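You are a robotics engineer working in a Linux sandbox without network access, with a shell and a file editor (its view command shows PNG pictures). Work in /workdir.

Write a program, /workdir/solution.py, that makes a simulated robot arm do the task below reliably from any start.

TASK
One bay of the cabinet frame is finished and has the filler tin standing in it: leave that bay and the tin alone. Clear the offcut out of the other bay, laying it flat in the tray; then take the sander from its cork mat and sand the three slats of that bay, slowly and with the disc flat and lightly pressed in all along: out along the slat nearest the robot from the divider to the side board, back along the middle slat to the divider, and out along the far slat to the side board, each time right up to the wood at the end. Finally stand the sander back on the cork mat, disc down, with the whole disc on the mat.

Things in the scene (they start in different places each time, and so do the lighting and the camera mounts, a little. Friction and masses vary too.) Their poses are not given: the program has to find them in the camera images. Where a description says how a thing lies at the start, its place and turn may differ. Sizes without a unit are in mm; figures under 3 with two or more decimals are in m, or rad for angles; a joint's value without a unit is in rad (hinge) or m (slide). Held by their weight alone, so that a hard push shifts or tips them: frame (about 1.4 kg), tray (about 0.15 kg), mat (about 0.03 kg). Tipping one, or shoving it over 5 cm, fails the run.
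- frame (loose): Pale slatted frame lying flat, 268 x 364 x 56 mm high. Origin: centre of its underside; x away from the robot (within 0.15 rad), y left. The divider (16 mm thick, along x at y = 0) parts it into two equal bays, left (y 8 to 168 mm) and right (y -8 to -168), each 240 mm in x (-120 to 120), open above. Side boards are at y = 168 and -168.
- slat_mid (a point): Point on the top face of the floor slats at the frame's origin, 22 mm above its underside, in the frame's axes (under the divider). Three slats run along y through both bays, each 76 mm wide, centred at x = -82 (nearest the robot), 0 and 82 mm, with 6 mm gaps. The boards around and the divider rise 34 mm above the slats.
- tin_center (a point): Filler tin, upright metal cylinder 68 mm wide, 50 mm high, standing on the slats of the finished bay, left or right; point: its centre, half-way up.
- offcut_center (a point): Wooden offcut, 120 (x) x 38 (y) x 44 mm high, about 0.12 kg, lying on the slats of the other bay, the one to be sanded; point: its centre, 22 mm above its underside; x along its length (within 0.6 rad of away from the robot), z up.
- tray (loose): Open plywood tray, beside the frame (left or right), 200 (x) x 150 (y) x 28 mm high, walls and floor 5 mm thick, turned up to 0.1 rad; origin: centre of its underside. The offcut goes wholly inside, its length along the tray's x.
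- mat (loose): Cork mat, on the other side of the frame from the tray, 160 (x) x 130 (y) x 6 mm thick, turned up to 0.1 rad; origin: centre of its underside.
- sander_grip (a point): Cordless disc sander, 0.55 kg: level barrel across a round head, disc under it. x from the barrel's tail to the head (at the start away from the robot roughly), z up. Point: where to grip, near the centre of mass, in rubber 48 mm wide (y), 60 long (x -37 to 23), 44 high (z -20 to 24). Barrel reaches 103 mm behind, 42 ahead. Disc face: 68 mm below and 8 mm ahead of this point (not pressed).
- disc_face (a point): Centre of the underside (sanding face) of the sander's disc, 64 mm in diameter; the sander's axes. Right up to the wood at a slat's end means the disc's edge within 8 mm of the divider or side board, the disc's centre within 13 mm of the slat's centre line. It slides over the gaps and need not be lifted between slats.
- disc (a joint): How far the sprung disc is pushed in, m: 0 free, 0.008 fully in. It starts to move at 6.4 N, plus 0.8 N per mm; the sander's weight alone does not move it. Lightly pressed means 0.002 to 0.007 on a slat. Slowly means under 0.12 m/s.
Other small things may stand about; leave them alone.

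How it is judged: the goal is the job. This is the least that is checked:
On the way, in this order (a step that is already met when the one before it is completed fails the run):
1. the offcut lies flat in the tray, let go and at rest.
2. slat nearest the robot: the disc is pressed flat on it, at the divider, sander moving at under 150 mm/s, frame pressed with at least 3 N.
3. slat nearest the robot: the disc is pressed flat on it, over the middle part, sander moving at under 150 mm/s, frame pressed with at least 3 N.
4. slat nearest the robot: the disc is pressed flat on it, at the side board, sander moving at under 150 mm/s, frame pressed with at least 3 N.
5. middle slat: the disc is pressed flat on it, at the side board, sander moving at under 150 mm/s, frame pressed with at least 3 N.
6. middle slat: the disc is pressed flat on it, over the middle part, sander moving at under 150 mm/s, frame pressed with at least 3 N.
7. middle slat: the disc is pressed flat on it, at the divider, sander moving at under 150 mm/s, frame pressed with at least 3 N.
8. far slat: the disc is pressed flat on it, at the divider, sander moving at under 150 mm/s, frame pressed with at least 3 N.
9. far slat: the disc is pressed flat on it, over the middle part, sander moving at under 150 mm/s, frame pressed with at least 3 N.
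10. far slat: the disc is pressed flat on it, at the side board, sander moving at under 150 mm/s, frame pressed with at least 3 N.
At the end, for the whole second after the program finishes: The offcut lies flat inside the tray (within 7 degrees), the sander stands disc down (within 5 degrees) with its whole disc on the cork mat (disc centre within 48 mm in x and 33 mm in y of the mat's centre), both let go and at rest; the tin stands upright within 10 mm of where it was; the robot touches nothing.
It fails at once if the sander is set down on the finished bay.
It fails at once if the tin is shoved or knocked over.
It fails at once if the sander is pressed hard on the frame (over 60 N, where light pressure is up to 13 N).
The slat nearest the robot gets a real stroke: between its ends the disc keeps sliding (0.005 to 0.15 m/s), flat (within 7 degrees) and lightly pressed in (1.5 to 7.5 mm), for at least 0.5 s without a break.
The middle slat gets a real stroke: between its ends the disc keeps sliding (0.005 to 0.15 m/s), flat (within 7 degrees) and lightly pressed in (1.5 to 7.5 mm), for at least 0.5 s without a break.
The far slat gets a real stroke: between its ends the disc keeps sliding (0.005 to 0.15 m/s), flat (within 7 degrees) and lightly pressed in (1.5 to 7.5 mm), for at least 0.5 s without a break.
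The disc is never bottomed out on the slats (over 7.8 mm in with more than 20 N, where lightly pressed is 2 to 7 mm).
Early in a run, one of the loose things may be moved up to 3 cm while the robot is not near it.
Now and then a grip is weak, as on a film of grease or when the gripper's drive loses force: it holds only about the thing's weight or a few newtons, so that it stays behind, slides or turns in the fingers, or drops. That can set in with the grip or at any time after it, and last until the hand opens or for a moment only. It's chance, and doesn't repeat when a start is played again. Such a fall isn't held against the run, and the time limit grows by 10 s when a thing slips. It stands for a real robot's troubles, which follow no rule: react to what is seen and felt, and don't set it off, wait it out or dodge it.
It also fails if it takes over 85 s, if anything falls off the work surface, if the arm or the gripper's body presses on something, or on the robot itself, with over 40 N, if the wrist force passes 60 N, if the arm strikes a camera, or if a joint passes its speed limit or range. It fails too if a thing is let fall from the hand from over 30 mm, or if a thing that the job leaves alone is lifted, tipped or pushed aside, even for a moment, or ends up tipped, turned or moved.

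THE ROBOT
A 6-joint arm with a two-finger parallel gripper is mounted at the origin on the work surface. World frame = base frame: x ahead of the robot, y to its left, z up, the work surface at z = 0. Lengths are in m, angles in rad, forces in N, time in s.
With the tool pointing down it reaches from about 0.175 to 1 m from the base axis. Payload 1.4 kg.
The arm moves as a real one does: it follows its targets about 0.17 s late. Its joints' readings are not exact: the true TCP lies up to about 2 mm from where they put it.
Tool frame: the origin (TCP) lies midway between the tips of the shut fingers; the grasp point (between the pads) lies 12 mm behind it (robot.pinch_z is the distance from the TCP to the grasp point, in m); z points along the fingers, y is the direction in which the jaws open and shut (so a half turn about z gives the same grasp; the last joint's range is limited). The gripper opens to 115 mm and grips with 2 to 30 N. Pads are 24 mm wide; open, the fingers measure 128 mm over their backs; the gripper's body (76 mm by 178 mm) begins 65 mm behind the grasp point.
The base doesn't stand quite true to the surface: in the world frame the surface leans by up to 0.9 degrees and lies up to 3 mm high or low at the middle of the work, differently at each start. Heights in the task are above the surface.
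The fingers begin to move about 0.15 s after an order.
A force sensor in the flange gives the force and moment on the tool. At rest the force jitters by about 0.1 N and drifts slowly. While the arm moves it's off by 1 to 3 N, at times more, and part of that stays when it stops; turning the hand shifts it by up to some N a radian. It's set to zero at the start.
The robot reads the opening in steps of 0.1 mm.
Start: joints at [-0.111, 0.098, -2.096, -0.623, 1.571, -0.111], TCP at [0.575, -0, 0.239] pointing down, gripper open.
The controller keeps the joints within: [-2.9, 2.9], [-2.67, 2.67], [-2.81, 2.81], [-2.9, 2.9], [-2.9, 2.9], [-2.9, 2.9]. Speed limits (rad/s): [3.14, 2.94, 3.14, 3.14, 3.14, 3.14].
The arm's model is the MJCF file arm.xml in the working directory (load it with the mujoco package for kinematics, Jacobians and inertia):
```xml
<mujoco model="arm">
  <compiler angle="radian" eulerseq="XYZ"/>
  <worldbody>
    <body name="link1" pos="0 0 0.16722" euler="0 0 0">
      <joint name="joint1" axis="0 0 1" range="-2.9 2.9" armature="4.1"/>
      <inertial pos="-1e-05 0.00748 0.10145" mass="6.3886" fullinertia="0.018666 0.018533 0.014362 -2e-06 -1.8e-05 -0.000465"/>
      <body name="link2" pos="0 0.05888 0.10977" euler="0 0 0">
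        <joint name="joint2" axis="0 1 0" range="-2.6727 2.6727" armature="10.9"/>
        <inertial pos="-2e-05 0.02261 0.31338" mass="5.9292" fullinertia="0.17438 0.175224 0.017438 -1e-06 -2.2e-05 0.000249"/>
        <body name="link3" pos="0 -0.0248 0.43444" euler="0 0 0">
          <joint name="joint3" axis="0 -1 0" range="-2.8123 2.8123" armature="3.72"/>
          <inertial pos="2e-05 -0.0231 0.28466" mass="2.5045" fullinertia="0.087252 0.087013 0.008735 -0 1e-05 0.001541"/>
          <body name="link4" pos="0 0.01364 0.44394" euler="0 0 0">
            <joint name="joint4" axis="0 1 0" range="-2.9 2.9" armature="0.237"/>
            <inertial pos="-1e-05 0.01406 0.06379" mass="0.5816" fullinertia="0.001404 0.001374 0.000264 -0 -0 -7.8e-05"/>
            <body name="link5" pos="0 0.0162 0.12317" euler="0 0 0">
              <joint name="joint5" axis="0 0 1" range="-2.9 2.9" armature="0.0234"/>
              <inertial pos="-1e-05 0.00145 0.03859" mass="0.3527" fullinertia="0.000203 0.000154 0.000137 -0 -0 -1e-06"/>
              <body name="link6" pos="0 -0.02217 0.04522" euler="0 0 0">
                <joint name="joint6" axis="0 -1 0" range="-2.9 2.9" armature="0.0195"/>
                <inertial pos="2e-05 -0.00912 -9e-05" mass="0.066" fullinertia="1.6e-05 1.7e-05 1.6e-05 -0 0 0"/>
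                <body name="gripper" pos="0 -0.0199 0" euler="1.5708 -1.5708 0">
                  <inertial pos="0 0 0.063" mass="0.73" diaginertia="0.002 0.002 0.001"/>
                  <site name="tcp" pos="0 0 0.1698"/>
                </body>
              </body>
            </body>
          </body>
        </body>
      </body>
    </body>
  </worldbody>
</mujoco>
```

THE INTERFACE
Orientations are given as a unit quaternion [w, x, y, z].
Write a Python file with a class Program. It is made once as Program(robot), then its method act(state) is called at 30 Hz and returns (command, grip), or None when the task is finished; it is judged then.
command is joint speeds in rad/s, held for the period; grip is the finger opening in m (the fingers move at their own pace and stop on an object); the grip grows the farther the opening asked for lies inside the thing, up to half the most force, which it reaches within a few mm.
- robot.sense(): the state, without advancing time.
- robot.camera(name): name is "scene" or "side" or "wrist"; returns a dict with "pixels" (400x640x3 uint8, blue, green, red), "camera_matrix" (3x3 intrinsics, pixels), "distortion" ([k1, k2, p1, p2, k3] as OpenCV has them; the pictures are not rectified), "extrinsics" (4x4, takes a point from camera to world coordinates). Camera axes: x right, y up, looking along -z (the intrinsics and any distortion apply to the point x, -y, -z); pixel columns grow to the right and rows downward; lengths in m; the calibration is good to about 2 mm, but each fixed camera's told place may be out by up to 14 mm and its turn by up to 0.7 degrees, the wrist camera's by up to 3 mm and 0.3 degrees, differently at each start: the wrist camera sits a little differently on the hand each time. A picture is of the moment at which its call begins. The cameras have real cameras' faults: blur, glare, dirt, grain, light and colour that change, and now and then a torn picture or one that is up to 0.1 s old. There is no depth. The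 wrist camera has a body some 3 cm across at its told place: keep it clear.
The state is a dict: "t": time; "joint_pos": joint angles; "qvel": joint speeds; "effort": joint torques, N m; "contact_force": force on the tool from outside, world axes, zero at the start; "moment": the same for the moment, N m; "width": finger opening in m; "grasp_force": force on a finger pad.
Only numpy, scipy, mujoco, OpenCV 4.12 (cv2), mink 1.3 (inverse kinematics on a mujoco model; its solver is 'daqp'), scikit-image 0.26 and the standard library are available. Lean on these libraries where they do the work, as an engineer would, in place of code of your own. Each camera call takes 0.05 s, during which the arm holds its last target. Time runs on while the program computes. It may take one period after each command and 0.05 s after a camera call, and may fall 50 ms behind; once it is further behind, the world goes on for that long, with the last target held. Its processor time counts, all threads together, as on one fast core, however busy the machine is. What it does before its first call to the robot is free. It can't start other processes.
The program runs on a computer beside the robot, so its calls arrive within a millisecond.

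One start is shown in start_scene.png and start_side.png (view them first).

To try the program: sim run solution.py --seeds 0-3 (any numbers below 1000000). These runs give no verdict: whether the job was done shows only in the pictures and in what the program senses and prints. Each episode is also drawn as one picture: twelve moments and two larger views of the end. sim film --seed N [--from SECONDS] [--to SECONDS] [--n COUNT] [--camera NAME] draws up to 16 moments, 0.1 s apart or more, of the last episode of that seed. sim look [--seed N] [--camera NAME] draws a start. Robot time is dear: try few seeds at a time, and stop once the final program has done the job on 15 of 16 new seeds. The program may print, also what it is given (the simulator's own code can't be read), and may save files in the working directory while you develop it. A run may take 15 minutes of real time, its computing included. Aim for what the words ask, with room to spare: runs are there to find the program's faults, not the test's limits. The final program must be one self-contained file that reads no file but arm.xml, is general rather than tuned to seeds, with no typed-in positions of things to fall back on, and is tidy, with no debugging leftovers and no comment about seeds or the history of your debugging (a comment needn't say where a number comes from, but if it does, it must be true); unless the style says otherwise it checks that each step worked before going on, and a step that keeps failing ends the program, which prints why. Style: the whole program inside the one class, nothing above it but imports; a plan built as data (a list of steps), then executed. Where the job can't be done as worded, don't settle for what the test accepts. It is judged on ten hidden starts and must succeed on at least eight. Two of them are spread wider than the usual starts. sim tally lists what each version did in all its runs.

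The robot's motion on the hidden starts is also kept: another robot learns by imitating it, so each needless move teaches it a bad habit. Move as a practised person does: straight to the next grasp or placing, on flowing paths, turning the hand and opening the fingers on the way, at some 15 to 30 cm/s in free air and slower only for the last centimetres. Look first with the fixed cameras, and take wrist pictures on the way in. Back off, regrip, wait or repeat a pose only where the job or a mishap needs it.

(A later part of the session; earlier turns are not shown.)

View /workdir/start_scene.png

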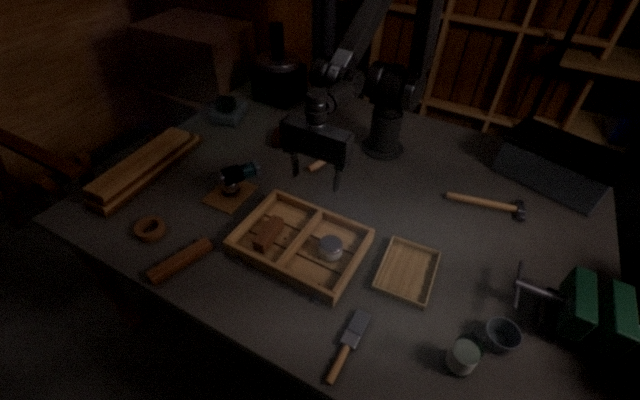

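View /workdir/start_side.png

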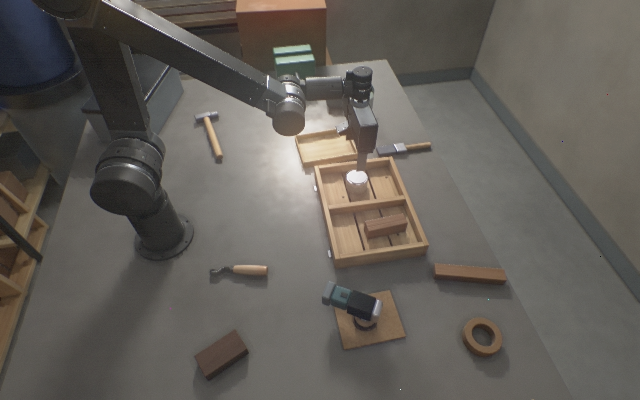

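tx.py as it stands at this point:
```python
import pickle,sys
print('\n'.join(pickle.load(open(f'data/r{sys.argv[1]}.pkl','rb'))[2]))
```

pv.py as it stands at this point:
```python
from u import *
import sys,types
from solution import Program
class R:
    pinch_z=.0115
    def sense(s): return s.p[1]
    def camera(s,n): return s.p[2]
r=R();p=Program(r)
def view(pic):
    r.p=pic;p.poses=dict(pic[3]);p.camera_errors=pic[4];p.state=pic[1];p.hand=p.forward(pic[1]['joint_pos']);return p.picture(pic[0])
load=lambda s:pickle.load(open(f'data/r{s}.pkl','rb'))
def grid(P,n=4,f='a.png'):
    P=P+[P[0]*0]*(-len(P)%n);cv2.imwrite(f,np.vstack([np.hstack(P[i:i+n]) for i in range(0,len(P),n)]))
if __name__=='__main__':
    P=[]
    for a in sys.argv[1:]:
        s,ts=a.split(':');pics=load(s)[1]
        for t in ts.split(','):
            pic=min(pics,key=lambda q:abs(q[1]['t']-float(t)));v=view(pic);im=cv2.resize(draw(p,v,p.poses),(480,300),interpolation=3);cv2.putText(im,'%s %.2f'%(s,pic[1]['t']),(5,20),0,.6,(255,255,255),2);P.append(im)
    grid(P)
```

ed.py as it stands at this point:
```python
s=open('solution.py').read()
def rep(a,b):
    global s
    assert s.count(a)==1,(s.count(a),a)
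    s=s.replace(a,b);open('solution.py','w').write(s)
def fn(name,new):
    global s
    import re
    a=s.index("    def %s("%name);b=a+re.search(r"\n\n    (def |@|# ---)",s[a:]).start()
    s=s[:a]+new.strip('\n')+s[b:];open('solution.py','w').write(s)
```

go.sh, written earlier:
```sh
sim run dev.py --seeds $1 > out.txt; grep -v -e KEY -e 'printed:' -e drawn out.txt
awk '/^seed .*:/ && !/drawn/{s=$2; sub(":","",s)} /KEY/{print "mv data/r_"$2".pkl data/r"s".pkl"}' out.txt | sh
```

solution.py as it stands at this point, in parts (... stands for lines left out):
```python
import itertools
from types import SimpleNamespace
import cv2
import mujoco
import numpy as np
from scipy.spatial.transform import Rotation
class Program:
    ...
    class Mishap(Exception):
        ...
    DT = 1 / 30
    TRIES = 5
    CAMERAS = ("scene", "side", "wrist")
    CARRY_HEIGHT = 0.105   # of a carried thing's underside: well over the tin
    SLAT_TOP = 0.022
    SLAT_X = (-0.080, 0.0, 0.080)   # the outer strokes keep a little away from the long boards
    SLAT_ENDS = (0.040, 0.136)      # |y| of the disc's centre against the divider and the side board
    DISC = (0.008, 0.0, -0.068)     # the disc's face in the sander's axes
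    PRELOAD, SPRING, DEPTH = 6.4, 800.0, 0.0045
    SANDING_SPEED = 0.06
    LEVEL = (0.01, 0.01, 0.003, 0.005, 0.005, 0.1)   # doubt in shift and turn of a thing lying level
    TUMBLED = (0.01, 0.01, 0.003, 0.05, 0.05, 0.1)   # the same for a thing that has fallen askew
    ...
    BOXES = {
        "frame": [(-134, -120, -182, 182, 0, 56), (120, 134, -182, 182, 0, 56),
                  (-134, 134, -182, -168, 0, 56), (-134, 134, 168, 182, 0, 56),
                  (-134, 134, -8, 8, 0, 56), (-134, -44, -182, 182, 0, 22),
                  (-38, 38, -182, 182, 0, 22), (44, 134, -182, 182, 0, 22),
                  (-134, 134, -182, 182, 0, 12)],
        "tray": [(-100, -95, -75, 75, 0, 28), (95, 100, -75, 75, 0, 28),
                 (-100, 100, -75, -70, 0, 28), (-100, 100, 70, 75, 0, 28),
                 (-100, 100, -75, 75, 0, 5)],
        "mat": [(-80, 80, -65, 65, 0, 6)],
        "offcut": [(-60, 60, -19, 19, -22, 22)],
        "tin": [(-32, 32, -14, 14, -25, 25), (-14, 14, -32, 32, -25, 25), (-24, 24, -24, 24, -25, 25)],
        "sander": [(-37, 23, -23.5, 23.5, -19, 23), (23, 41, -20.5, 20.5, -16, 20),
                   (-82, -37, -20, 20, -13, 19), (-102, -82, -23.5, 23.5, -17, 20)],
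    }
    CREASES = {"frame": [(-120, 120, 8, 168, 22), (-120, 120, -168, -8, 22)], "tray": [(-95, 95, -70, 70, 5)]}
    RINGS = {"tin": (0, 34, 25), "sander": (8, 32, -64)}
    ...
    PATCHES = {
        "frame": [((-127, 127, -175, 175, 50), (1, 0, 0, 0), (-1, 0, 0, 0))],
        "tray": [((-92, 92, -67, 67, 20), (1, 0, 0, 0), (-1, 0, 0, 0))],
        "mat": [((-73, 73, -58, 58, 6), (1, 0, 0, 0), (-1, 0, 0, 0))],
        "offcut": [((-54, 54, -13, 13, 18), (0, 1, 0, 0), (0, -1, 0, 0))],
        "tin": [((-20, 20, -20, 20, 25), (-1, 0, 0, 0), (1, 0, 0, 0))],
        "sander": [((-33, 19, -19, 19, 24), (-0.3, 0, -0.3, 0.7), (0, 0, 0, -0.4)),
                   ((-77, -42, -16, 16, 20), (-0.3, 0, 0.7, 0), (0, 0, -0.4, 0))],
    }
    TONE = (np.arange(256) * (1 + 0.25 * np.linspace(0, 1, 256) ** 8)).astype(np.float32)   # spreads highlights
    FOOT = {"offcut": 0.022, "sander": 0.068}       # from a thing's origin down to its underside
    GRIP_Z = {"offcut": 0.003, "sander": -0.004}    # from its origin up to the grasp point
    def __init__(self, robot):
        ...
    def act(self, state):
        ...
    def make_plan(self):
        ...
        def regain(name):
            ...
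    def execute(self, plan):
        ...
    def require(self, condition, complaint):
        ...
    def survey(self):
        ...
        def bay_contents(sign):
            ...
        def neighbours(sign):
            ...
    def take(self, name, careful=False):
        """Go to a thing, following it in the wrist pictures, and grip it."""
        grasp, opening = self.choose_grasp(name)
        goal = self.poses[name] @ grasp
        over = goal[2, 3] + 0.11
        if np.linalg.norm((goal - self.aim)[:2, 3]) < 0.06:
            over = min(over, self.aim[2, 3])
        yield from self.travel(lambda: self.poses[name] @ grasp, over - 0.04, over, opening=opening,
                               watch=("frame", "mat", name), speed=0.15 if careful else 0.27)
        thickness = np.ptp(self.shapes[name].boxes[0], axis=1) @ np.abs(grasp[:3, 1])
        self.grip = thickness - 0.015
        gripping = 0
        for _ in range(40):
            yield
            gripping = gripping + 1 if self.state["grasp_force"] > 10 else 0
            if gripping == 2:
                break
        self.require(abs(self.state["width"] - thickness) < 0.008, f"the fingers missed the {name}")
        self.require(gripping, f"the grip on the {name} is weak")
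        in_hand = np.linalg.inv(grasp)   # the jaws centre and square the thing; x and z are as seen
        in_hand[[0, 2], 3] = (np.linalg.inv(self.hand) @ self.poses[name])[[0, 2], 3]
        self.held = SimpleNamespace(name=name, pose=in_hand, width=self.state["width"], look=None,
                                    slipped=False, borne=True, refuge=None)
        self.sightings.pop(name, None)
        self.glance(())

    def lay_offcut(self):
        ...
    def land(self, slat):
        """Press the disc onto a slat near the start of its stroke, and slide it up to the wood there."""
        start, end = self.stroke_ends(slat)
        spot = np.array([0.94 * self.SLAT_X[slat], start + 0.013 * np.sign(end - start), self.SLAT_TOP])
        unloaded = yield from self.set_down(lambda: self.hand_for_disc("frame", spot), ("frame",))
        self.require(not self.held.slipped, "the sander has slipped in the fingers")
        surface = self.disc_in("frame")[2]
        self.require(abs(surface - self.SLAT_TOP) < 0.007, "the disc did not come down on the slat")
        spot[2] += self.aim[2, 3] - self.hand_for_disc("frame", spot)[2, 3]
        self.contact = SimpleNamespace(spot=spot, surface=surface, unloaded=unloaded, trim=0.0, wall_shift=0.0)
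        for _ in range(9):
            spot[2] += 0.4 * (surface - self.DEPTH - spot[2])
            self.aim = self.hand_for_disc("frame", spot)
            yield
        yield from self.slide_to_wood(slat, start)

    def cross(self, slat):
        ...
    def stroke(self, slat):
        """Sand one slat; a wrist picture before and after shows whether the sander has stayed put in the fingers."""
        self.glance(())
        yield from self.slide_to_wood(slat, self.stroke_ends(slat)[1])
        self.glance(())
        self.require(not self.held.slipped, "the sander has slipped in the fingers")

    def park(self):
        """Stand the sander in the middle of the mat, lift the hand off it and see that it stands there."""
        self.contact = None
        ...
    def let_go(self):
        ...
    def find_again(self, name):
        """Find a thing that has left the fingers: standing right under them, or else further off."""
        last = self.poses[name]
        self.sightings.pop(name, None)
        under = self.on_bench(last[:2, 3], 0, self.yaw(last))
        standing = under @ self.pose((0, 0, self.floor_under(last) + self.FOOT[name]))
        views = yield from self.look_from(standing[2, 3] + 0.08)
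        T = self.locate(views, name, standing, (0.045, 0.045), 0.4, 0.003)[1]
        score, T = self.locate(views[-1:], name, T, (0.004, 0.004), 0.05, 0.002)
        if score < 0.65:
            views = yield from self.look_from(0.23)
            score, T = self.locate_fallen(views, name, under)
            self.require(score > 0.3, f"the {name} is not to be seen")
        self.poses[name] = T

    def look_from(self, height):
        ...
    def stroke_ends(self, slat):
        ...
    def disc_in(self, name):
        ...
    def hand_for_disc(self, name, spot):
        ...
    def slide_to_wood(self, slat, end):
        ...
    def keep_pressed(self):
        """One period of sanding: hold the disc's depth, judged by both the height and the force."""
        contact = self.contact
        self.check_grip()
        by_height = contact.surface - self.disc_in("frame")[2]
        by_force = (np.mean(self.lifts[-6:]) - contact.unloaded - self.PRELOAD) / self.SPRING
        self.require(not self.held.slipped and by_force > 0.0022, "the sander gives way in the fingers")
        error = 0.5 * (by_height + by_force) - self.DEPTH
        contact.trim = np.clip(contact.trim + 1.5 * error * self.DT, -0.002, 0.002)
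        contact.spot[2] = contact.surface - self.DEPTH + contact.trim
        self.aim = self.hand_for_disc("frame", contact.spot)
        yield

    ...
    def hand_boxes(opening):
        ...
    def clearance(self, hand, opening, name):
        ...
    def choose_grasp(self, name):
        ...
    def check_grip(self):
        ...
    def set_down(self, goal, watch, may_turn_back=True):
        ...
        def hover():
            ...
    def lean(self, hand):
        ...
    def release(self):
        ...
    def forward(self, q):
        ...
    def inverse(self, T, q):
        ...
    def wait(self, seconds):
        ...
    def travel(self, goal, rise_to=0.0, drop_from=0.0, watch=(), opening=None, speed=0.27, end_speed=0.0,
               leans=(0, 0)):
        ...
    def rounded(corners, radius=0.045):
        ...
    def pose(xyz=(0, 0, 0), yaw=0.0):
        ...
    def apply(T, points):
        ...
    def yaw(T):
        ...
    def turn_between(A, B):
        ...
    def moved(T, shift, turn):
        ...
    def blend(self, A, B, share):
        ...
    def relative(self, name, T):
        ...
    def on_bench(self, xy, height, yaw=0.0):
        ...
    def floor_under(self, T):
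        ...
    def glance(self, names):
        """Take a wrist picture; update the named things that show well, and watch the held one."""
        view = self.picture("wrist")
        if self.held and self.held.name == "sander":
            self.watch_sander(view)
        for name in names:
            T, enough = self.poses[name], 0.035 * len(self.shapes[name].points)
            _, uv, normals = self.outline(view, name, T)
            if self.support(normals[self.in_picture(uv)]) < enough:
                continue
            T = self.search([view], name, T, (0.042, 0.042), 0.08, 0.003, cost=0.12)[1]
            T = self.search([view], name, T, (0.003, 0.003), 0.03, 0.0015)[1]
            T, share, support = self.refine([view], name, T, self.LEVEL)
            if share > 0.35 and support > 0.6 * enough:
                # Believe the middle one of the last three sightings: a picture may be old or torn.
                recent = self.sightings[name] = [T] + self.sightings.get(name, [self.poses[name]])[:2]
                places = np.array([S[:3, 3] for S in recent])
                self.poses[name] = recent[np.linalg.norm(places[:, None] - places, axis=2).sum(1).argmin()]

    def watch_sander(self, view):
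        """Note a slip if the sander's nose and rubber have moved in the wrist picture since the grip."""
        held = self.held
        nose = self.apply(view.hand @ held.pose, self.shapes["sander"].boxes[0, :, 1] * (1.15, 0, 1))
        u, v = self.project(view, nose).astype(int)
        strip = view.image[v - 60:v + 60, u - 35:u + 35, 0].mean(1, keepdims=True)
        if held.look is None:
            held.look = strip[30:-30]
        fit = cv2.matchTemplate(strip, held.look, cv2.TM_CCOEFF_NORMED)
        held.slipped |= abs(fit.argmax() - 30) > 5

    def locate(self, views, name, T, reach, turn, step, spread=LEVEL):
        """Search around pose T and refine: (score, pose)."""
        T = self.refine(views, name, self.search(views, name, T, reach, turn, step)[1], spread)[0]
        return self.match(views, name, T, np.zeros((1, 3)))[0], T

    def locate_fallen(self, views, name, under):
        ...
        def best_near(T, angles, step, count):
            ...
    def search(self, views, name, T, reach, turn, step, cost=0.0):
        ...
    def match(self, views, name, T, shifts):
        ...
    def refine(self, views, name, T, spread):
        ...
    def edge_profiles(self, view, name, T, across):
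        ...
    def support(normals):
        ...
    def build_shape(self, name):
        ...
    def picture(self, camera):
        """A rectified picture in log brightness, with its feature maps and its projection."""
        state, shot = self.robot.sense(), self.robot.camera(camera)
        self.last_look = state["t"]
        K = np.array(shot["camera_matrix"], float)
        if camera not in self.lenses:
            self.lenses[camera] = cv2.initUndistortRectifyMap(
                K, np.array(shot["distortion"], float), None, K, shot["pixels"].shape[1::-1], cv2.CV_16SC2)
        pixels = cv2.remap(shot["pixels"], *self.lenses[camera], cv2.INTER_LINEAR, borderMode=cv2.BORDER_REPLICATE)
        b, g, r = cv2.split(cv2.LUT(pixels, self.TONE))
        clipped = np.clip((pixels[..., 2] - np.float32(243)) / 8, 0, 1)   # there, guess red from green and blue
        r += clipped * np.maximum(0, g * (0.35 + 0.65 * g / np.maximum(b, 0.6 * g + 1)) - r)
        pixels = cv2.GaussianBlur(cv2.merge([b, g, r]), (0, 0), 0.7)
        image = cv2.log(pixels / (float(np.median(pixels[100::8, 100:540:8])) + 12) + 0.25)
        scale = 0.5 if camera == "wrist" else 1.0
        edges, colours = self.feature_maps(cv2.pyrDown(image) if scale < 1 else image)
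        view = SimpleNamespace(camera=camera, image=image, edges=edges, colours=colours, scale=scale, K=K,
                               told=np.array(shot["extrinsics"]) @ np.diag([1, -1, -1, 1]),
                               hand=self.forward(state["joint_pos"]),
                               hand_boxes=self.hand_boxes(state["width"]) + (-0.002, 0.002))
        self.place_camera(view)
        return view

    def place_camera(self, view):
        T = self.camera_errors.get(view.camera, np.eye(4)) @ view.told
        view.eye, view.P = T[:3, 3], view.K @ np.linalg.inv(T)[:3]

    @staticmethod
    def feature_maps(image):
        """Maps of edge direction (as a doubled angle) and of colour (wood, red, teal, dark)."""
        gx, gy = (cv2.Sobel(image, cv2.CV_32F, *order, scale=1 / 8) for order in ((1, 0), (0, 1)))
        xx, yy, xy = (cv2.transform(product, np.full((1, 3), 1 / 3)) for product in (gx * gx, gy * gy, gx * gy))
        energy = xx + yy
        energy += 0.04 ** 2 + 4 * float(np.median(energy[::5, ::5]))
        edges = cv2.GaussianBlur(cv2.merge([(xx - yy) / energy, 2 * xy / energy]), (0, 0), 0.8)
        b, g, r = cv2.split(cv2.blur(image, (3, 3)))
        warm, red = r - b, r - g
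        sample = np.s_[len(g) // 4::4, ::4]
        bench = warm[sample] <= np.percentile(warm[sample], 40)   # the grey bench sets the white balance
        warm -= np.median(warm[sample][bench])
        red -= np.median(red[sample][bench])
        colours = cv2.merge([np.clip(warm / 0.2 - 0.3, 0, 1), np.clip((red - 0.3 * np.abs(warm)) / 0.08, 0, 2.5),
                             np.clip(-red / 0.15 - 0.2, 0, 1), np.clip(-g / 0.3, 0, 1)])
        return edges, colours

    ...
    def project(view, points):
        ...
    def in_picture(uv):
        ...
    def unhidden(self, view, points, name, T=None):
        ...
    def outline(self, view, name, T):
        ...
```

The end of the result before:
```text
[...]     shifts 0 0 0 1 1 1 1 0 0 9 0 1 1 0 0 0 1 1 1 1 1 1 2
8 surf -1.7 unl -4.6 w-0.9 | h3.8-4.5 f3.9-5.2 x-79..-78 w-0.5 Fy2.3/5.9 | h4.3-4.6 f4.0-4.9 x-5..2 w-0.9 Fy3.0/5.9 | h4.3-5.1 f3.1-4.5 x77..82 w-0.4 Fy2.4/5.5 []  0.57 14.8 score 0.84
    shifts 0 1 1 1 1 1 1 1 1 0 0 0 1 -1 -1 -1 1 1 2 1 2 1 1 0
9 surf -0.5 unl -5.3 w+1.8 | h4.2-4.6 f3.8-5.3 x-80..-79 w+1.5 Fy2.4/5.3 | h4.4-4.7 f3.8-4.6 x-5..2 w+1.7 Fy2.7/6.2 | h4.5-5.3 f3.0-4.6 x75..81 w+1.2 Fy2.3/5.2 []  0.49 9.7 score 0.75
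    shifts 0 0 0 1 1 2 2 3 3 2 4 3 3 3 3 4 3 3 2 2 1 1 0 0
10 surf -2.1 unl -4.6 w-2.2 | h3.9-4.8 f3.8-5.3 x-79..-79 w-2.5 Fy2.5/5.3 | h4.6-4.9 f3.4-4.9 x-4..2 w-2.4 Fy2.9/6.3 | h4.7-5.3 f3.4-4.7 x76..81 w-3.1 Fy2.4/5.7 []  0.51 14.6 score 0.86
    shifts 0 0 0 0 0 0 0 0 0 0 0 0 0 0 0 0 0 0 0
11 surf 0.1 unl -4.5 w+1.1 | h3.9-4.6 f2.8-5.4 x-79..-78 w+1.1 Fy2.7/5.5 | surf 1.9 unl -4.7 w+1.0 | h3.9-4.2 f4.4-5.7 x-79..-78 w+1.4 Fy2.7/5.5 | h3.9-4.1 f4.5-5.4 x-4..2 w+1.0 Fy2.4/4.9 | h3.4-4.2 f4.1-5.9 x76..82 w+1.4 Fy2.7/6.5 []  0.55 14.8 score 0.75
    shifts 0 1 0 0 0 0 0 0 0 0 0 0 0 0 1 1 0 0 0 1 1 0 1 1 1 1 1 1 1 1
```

```bash
cd /workdir; python3 tr.py 7 16 27; mv a.png b.png; python3 tr.py 11 10 23; python3 -c "
import cv2,numpy as np
a,b=cv2.imread('a.png'),cv2.imread('b.png');k=np.r_[0:660,830:1000];cv2.imwrite('a.png',np.vstack([b[k],a[k]]))"; for s in 7 11; do python3 tx.py $s | awk '$1>12' | grep -e == -e sander; done
```

View /workdir/a.png

```text
14.98 == stroke0
17.33 == cross1
18.92 == stroke1
18.92 == let_go
18.92 == release
19.30 == find_againsan
20.43 sander 466.9 164.1 94.1 0.4 -0.1 -4.6 | 0.40 59.8 score 0.61
20.43 sander 467.5 163.7 93.2 0.4 -0.1 -4.4 | 0.46 12.9 score 0.83
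20.43 == takesan
20.87 sander 467.2 163.6 92.5 0.4 -0.1 -4.1 | 0.44 12.2
21.18 sander 467.1 163.8 91.5 0.4 -0.1 -2.7 | 0.47 13.0
21.50 sander 467.0 163.8 92.4 0.4 -0.1 -3.9 | 0.62 13.2
22.18 == land1
24.63 == stroke1
27.12 == cross2
28.67 == stroke2
30.85 == park
33.47 == release
34.53 sander 354.9 357.2 76.5 0.2 -0.2 -1.5 | 0.49 15.8 score 0.79
13.92 == let_go
13.92 == release
14.25 == find_againsan
15.35 sander 450.4 104.0 85.0 -0.4 -0.3 -7.7 | 0.47 57.1 score 0.68
15.35 sander 450.5 103.9 84.6 -0.4 -0.3 -7.5 | 0.44 9.4 score 0.76
15.35 == takesan
15.77 sander 451.7 103.6 85.3 -0.4 -0.3 -8.0 | 0.42 9.1
16.08 sander 455.7 104.6 84.8 -0.4 -0.3 -3.9 | 0.38 11.0
16.40 sander 449.3 104.3 85.0 -0.4 -0.3 -7.3 | 0.55 10.4
17.05 == land0
19.40 == stroke0
20.72 == let_go
20.72 == release
21.05 == find_againsan
22.15 sander 449.9 160.9 85.1 -0.4 -0.3 -7.1 | 0.56 72.6 score 0.76
22.15 sander 452.7 160.9 86.1 -0.4 -0.3 -6.1 | 0.42 3.8 score 0.80
22.15 == takesan
22.56 sander 453.4 160.8 87.1 -0.4 -0.3 -6.2 | 0.44 7.3
22.88 sander 455.8 160.4 86.2 -0.4 -0.3 -6.4 | 0.51 12.8
23.19 sander 449.6 161.4 85.8 -0.4 -0.3 -7.3 | 0.63 14.7
23.84 == land0
26.16 == stroke0
28.51 == cross1
30.09 == stroke1
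32.44 == cross2
34.02 == stroke2
36.27 == park
39.36 == release
40.42 sander 502.8 -287.5 69.6 -0.3 -0.3 -0.3 | 0.55 14.8 score 0.75
```

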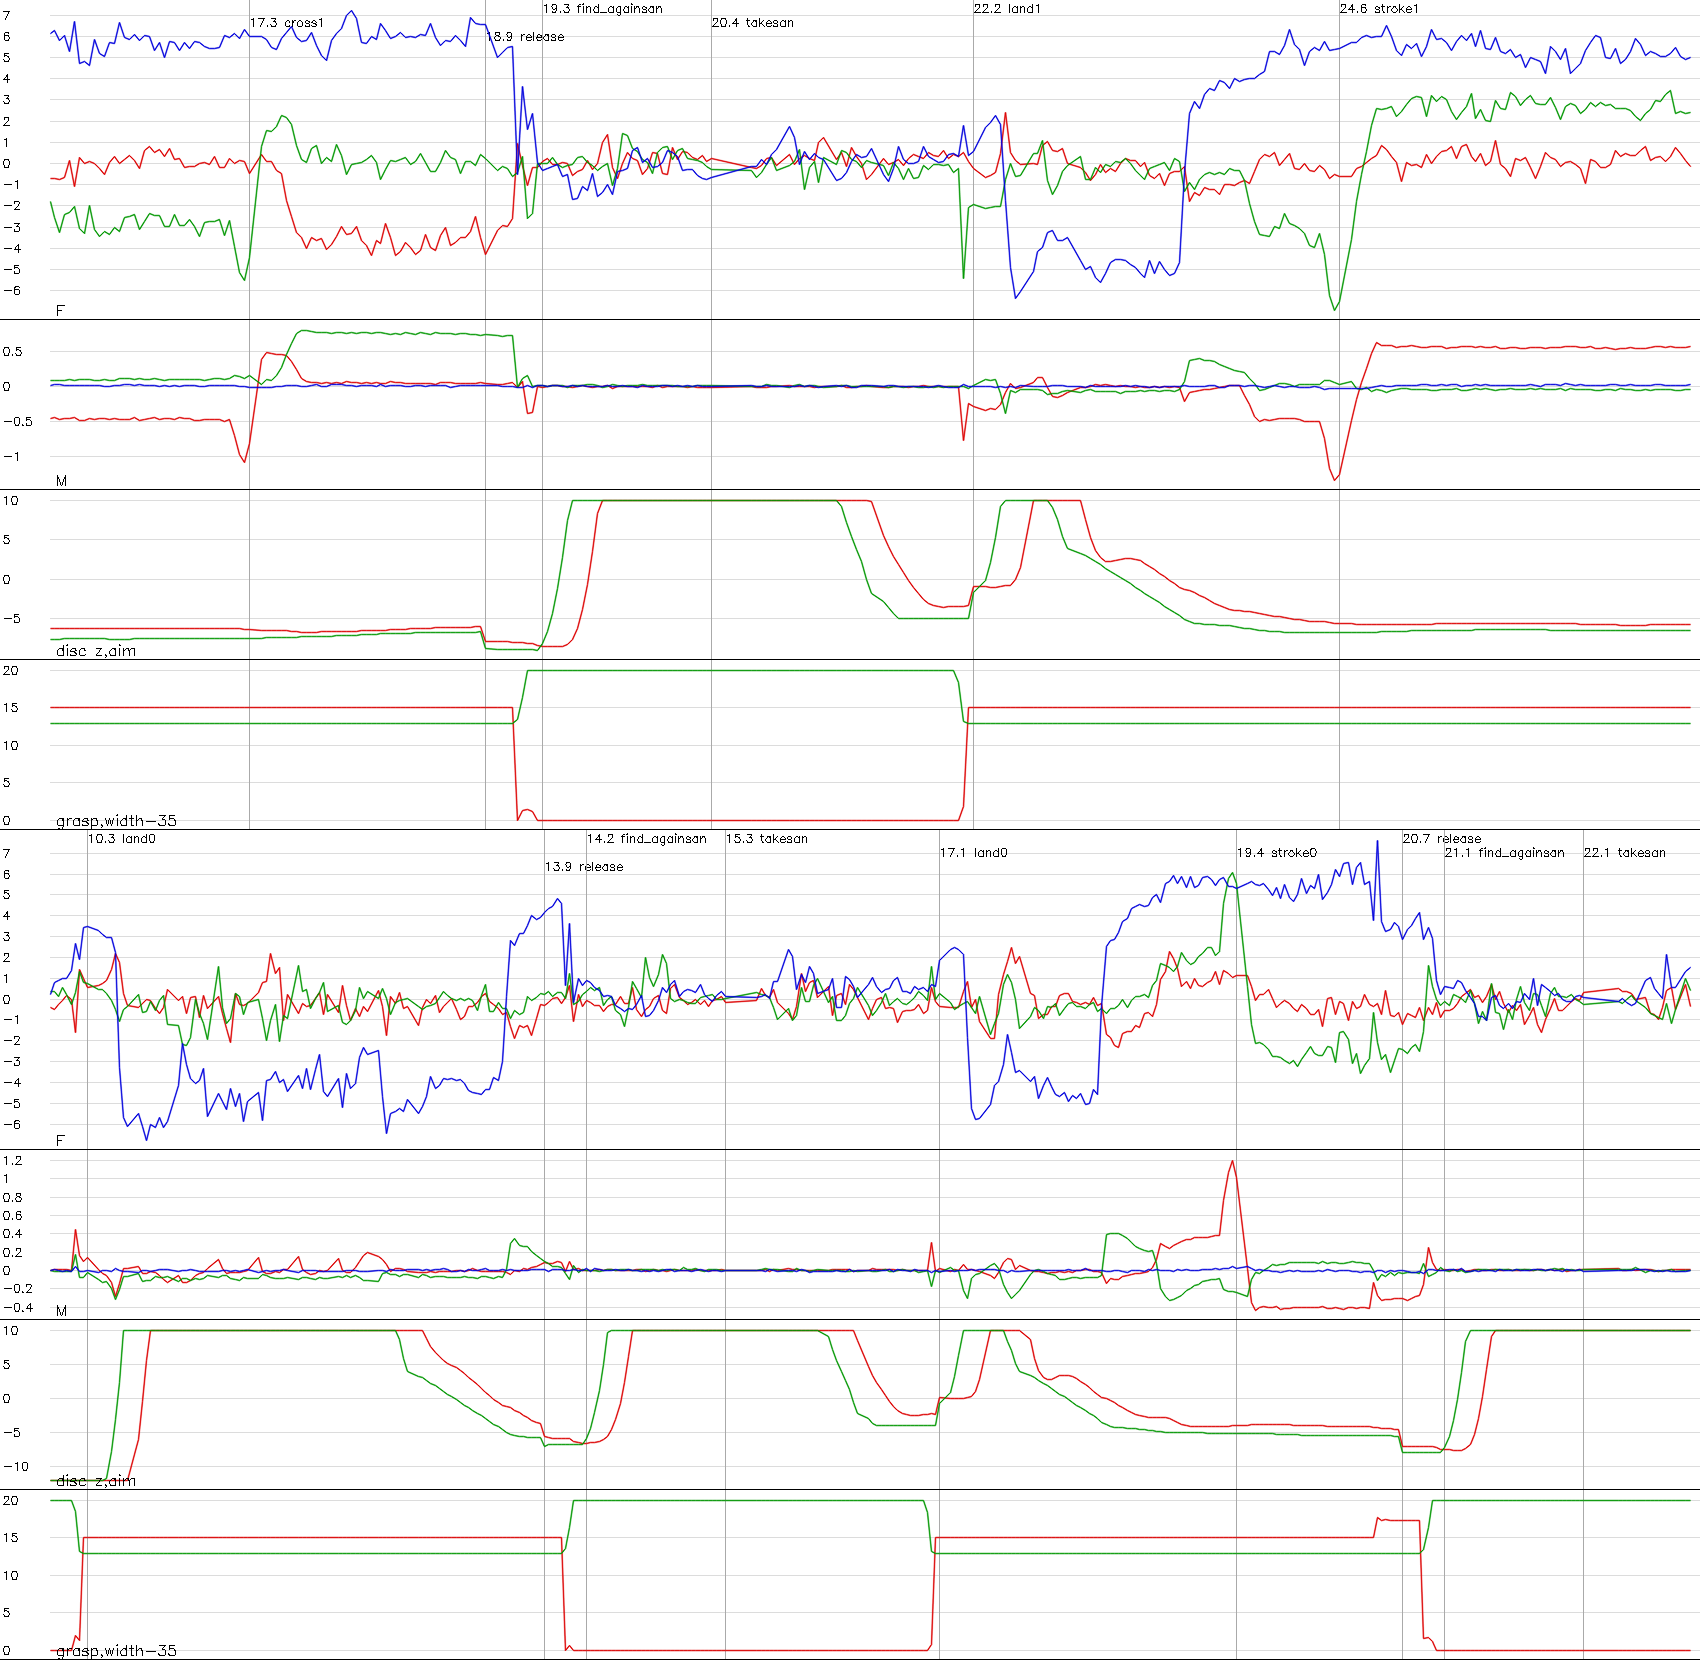

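```bash
cd /workdir; python3 - <<'E'
from pv import *
P=[]
for s,ix in (('7',(0,8,9)),('9',(0,8,13)),('6',(0,9,19)),('A4',(0,3,7))):
    log,pics,txt=load(s);W=[q for q in pics if q[0]=='wrist' and q[5] and q[5][0]=='sander'];print(s,W[0][5][1][:3,3])
    for i in ix:
        im=cv2.resize(W[i][2]['pixels'][140:400,240:400],None,fx=2,fy=2,interpolation=2)
        for y in range(0,520,40):im[y,::4]=(0,0,255)
        cv2.putText(im,'%s %.1f'%(s,W[i][1]['t']),(5,20),0,.6,(255,255,255),2);P.append(im)
grid(P,6)
E
```

View /workdir/a.png

```text
7 [-0.0015  0.      0.0019]
9 [-0.0002  0.      0.0022]
6 [-0.0018  0.      0.0018]
A4 [-0.0005  0.      0.0014]
```

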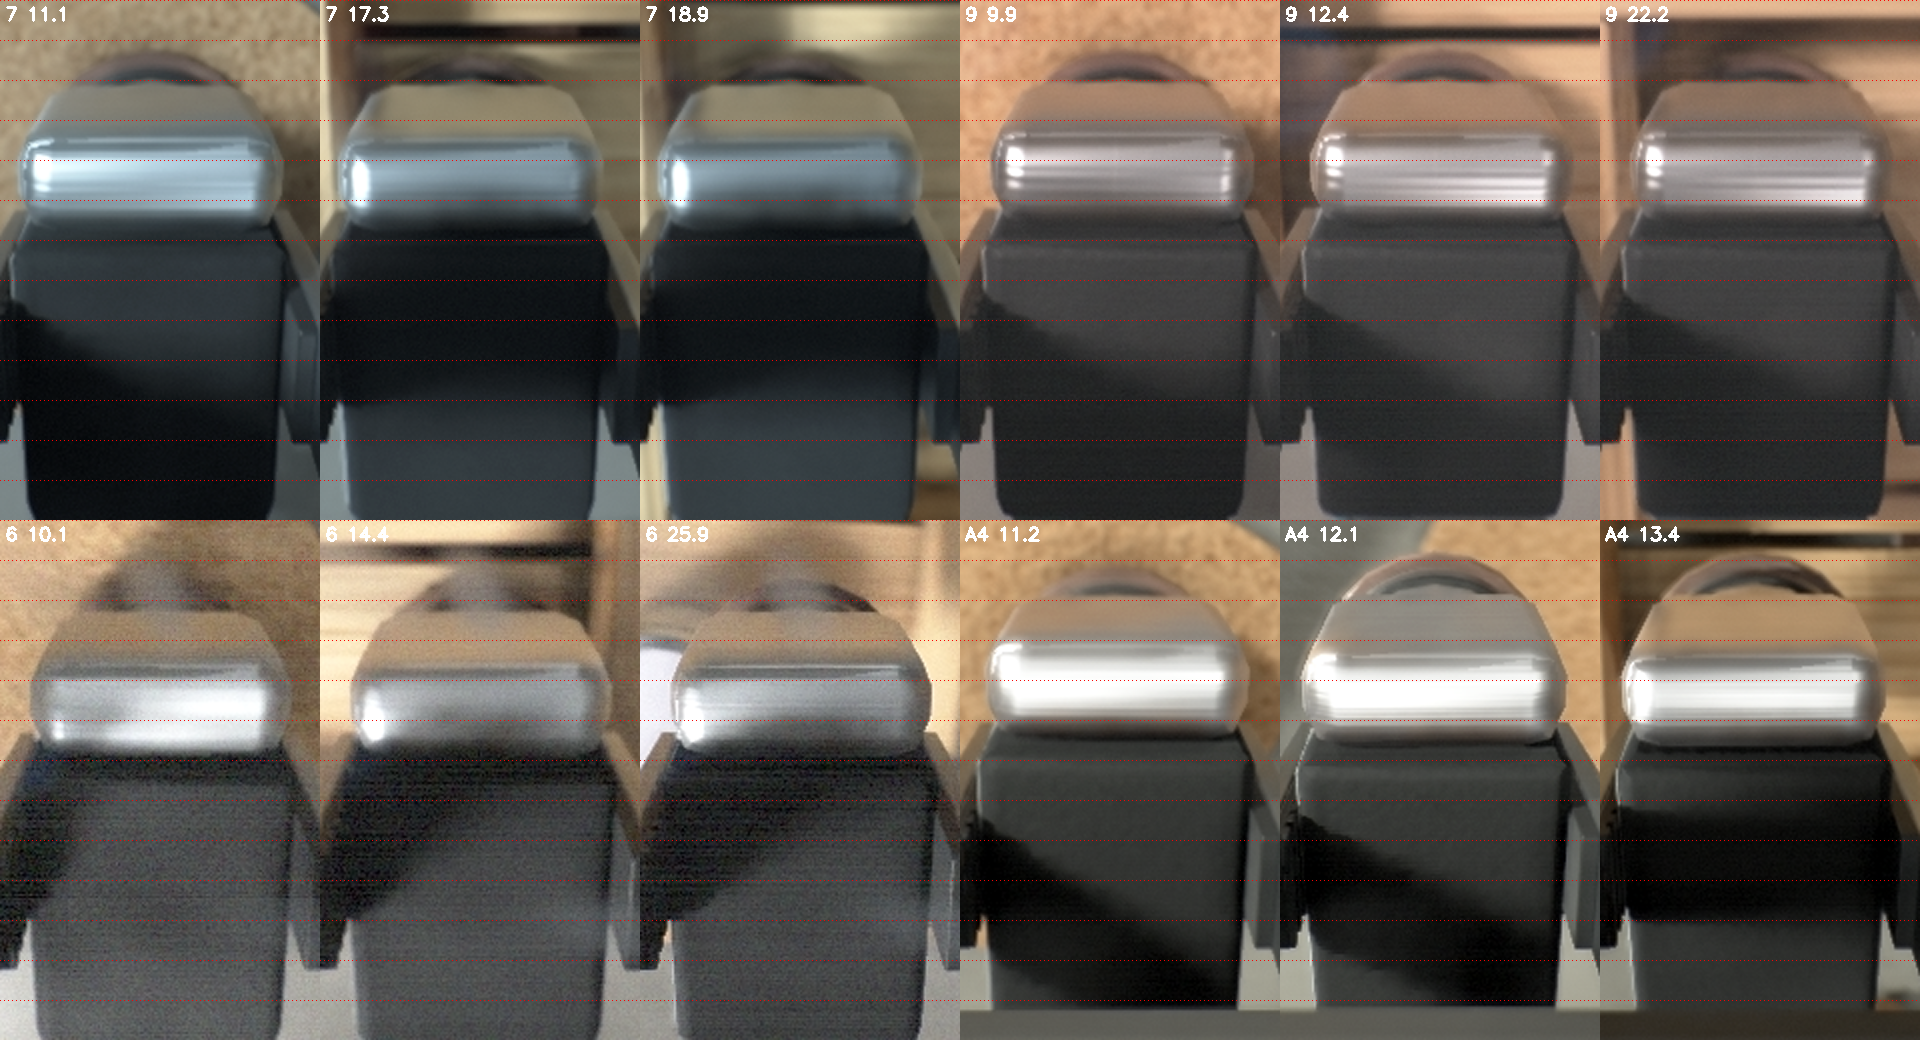

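```bash
cd /workdir; python3 - <<'E'
from ed import *
fn("watch_sander",'''
    def watch_sander(self, view):
        """Note a slip if the edges of the sander's nose have moved in the wrist picture since the grip."""
        held, reach = self.held, 30
        nose = self.apply(view.hand @ held.pose, self.shapes["sander"].boxes[1, :, 1] * (1, 0, 1))
        u, v = self.project(view, nose).astype(int)
        edges = self.edge_map(view.image[v - 35 - reach:v + 55 + reach, u - 70:u + 70])
        if held.look is None:
            held.look = edges[reach:-reach]
        fit = cv2.matchTemplate(edges, held.look, cv2.TM_CCOEFF_NORMED).ravel()
        held.slipped |= fit.max() > max(0.3, fit[reach - 3:reach + 4].max() + 0.03)
''')
rep('''        edges, colours = self.feature_maps(cv2.pyrDown(image) if scale < 1 else image)
        view = SimpleNamespace(camera=camera, image=image, edges=edges, colours=colours, scale=scale, K=K,
                               told=''','''        small = cv2.pyrDown(image) if scale < 1 else image
        view = SimpleNamespace(camera=camera, image=image, edges=self.edge_map(small), colours=self.colour_map(small),
                               scale=scale, K=K, told=''')
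rep('''    def feature_maps(image):
        """Maps of edge direction (as a doubled angle) and of colour (wood, red, teal, dark)."""''','''    def edge_map(image):
        """Cosine and sine of twice the edges' direction, fading out where the contrast is low."""''')
rep('''        edges = cv2.GaussianBlur(cv2.merge([(xx - yy) / energy, 2 * xy / energy]), (0, 0), 0.8)
''','''        return cv2.GaussianBlur(cv2.merge([(xx - yy) / energy, 2 * xy / energy]), (0, 0), 0.8)

    @staticmethod
    def colour_map(image):
        """How much each pixel looks like wood, red, teal and dark."""
''')
rep('''        colours = cv2.merge([np.clip(warm / 0.2 - 0.3, 0, 1), np.clip((red - 0.3 * np.abs(warm)) / 0.08, 0, 2.5),
                             np.clip(-red / 0.15 - 0.2, 0, 1), np.clip(-g / 0.3, 0, 1)])
        return edges, colours''','''        return cv2.merge([np.clip(warm / 0.2 - 0.3, 0, 1), np.clip((red - 0.3 * np.abs(warm)) / 0.08, 0, 2.5),
                          np.clip(-red / 0.15 - 0.2, 0, 1), np.clip(-g / 0.3, 0, 1)])''')
rep('''        self.contact = SimpleNamespace(spot=spot, surface=surface, unloaded=unloaded, trim=0.0, wall_shift=0.0)
        for _ in range(9):
            spot[2] += 0.4 * (surface - self.DEPTH - spot[2])
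            self.aim = self.hand_for_disc("frame", spot)
            yield
''','''        self.contact = SimpleNamespace(spot=spot, surface=surface, unloaded=unloaded, since=self.state["t"],
                                       trim=-0.001, wall_shift=0.0)
        for _ in range(4):
            yield from self.keep_pressed()
''')
rep('''        spot[2] += self.aim[2, 3] - self.hand_for_disc("frame", spot)[2, 3]
''','')
rep('''        self.require(not self.held.slipped and by_force > 0.0022, "the sander gives way in the fingers")
        error = 0.5 * (by_height + by_force) - self.DEPTH
        contact.trim = np.clip(contact.trim + 1.5 * error * self.DT, -0.002, 0.002)
''','''        self.require(not self.held.slipped, "the sander has slipped in the fingers")
        if self.state["t"] > contact.since + 0.6:   # the spring has been pressed in by now
            self.require(by_force > 0.002, "the pressure on the disc has given way")
            error = 0.5 * (by_height + by_force) - self.DEPTH
            contact.trim = np.clip(contact.trim + 1.5 * error * self.DT, -0.003, 0.002)
''')
E
cat > t6.py <<'E'
from pv import *
mt=cv2.matchTemplate;out=[]
def spy(*a):
    f=mt(*a);out.append('%d(%.0f)'%(f.argmax()-30,100*f.max())+('!%.2f'%(f.max()-f[27:34].max()) if abs(f.argmax()-30)>3 else ''));return f
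cv2.matchTemplate=spy
for s in sys.argv[1:]:
    last=None;out.clear()
    for q in load(s)[1]:
        if q[0]=='wrist' and q[5] and q[5][0]=='sander':
            if last is None or (q[5][1]!=last).any(): p.held=types.SimpleNamespace(pose=q[5][1],look=None,slipped=False);last=q[5][1];out.append('|')
            p.watch_sander(view(q))
    print(s,*out)
E
python3 t6.py 0 6 7 9 11 A4 A1
```

```text
0 | 0(100) 1(92) 1(90) 1(88) 1(75) 1(65) 1(63) 0(59) 1(59) 1(63) 1(66) 1(65) 1(64) 1(66)
6 | 0(100) 0(93) 0(89) 0(86) 0(79) 0(71) 0(66) 0(57) 0(68) 0(64) 0(65) 0(64) 0(68) 0(71) 0(69) 0(69) 0(68) 0(64) 0(61) 0(59) 0(60) 0(61) 0(62)
7 | 0(100) 0(95) 0(94) 0(88) 1(77) 1(63) 0(70) 0(68) 0(67) 10(64)!0.43 | 0(100) 0(96) 0(85) 0(96) 0(82) 0(80) 0(93) 0(90) 0(82) 0(80) 0(74) 0(77) 0(80)
9 | 0(100) 0(94) 0(92) 0(91) 0(87) 0(82) 0(79) 0(67) 0(78) 0(75) 0(74) 0(80) 0(75) 0(76) 0(71) 0(74) 0(77) 0(72) 0(78) 0(80) 0(80) 0(88) 0(88) 0(91)
11 | 0(100) 0(93) 0(91) 0(88) 0(85) 0(81) 0(77) 0(70) 1(83) | 0(100) 0(89) 0(86) 0(86) | 0(100) 0(93) 0(73) 0(88) 0(82) 0(84) 0(88) 0(88) 0(79) 0(76) 0(86) 0(75) 0(80) 0(72) 0(76) 0(83) 0(80)
A4 | 0(100) 2(85) 4(81)!0.01 4(77)!0.01 4(69)!0.01 4(62)!0.00 5(63)!0.02 5(64)!0.02 | 0(100) 0(89) 1(83) 1(87) | 0(100) 0(93) 0(78) 0(83) | 0(100) 0(94) 1(83) 1(89)
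A1 | 0(100) 1(95) 1(94) 1(93) 1(91) 1(88) 1(86) 1(86) | 0(100) 1(90) 1(88) 1(90) | 0(100) 1(95) 1(91) 1(93) | 0(100) 1(92) 1(88) 1(90)
```

```bash
cd /workdir; python3 - <<'E'
from ed import *
fn("watch_sander",'''
    def watch_sander(self, view):
        """Note a slip if the edges of the sander's nose have moved in the wrist picture since the grip."""
        held, reach = self.held, 30
        if held.look is None:
            nose = self.apply(view.hand @ held.pose, self.shapes["sander"].boxes[1, :, 1] * (1, 0, 1))
            u, v = np.clip(self.project(view, nose), 100, (540, 300)).astype(int)
            window = np.s_[v - 35 - reach:v + 55 + reach, u - 70:u + 70]
            held.look = window, self.edge_map(view.image[window])[reach:-reach]
        window, edges = held.look
        fit = cv2.matchTemplate(self.edge_map(view.image[window]), edges, cv2.TM_CCOEFF_NORMED).ravel()
        held.slipped |= fit.max() > max(0.3, fit[reach - 2:reach + 3].max() + 0.03)
''')
rep('''        self.sightings.pop(name, None)
        self.glance(())
''','''        self.sightings.pop(name, None)
''')
E
cat > inj.sh <<'E'
# seed mark delay kind duration
cat solution.py devtail.py > dev.py; cat >> dev.py <<X
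    def inject(s, out):
        t = s.state['t']
        if not hasattr(s, '_on') and s._mark == '$2' and t > s._t0 + $3: s._on = t; s._w = s.state['width']; print('inject at %.2f' % t)
        if hasattr(s, '_on'):
            if out[1] > s._w: s._on = -99
            if t < s._on + $5: return out[0], s._w + $4
        return out
X
sh go.sh $1; python3 tx.py $1 | sed -n '/let_go/,$p' | grep -e score -e '== [tf]' | head -${6:-14}
E
sh inj.sh 20 lay_offcut 1.0 0.004 0.3; sh inj.sh 21 land0 0.0 0.003 0.8; sh inj.sh 22 land0 1.0 0.004 0.3; ls -t pics | head -3
```

```text
seed 20: ran (38.11 s, 2.09 s of it while the program computed)
  peaks (forces smoothed over 0.04 s; joint_speed as a share of its limit): {'wrist_N': 12.33, 'joint_speed': 0.3}
    inject at 3.86
    4.5 s, clear the offcut: the offcut slipped out of the fingers
    Job done.
1 run
4.86 == find_againoff
5.66 offcut 430.0 222.5 27.1 -0.2 0.2 -14.1 | 0.35 26.2 score 0.43
5.66 offcut 428.7 226.3 26.4 -0.3 0.2 -10.3 | 0.25 3.5 score 0.59
7.08 offcut 428.8 236.9 23.2 -0.2 0.2 5.6 | 0.48 31.8 score 0.66
7.08 offcut 431.2 237.9 45.7 -0.2 0.2 -3.2 | 0.25 14.7 score 0.47
7.08 offcut 450.7 235.7 61.3 -0.2 0.2 4.0 | 0.22 27.4 score 0.54
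7.08 offcut 437.0 110.5 80.0 -0.3 0.2 5.8 | 0.34 33.3 score 0.42
7.08 == takeoff
13.64 == takesan
36.66 sander 445.4 -447.2 76.9 -0.3 -0.0 -2.6 | 0.56 19.6 score 0.84
seed 21: ran (34.11 s, 0.82 s of it while the program computed)
  peaks (forces smoothed over 0.04 s; joint_speed as a share of its limit): {'wrist_N': 8.05, 'joint_speed': 0.31}
    inject at 9.93
    10.2 s, fetch the sander: the sander is slipping in the fingers
    Job done.
1 run
11.38 == find_againsan
12.42 sander 510.9 285.5 73.3 -0.4 0.5 16.0 | 0.54 63.7 score 0.67
12.42 sander 511.8 285.8 72.1 -0.4 0.4 15.5 | 0.56 13.4 score 0.81
12.42 == takesan
32.69 sander 522.3 278.6 70.4 -0.1 -0.1 2.8 | 0.57 20.3 score 0.76
seed 22: ran (34.49 s, 10.82 s of it while the program computed)
  peaks (forces smoothed over 0.04 s; joint_speed as a share of its limit): {'wrist_N': 24.47, 'joint_speed': 0.73}
    inject at 11.85
    12.5 s, fetch the sander: the sander slipped out of the fingers
    19.9 s, fetch the sander: the hand met something on its way
    23.0 s, fetch the sander: there is no room for the fingers beside the sander
    26.7 s, fetch the sander: there is no room for the fingers beside the sander
    30.4 s, fetch the sander: there is no room for the fingers beside the sander
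    Stopped: could not fetch the sander in 5 tries.
1 run
12.85 == find_againsan
13.62 sander 453.3 -201.8 90.3 -0.3 -0.1 14.9 | 0.27 30.9 score 0.14
13.62 sander 454.0 -202.6 90.3 -0.3 -0.1 17.3 | 0.34 5.5 score 0.26
14.83 sander 412.5 -218.9 67.9 -0.3 -0.1 -87.2 | 0.25 42.6 score 0.23
14.83 sander 442.8 -202.5 89.5 -0.3 -0.1 13.6 | 0.30 43.1 score 0.19
14.83 sander 423.3 -236.6 106.6 -0.3 -0.1 32.4 | 0.32 33.1 score 0.14
14.83 sander 422.3 -262.8 126.3 -0.3 -0.1 -13.4 | 0.23 30.8 score 0.11
14.83 == takesan
19.93 == find_againsan
21.79 sander 418.5 -227.0 88.2 0.1 -0.3 -97.2 | 0.30 40.6 score 0.24
21.79 sander 417.4 -227.6 88.8 0.1 -0.3 -99.4 | 0.27 10.9 score 0.34
23.01 sander 441.0 -203.5 69.6 0.1 -0.3 -6.1 | 0.31 41.3 score 0.29
23.01 sander 414.5 -232.7 88.2 0.1 -0.3 -147.2 | 0.36 45.1 score 0.20
23.01 sander 412.7 -231.2 105.6 0.1 -0.3 -148.6 | 0.33 45.0 score 0.15
film_30_22.png
film_29_21.png
film_28_20.png
```

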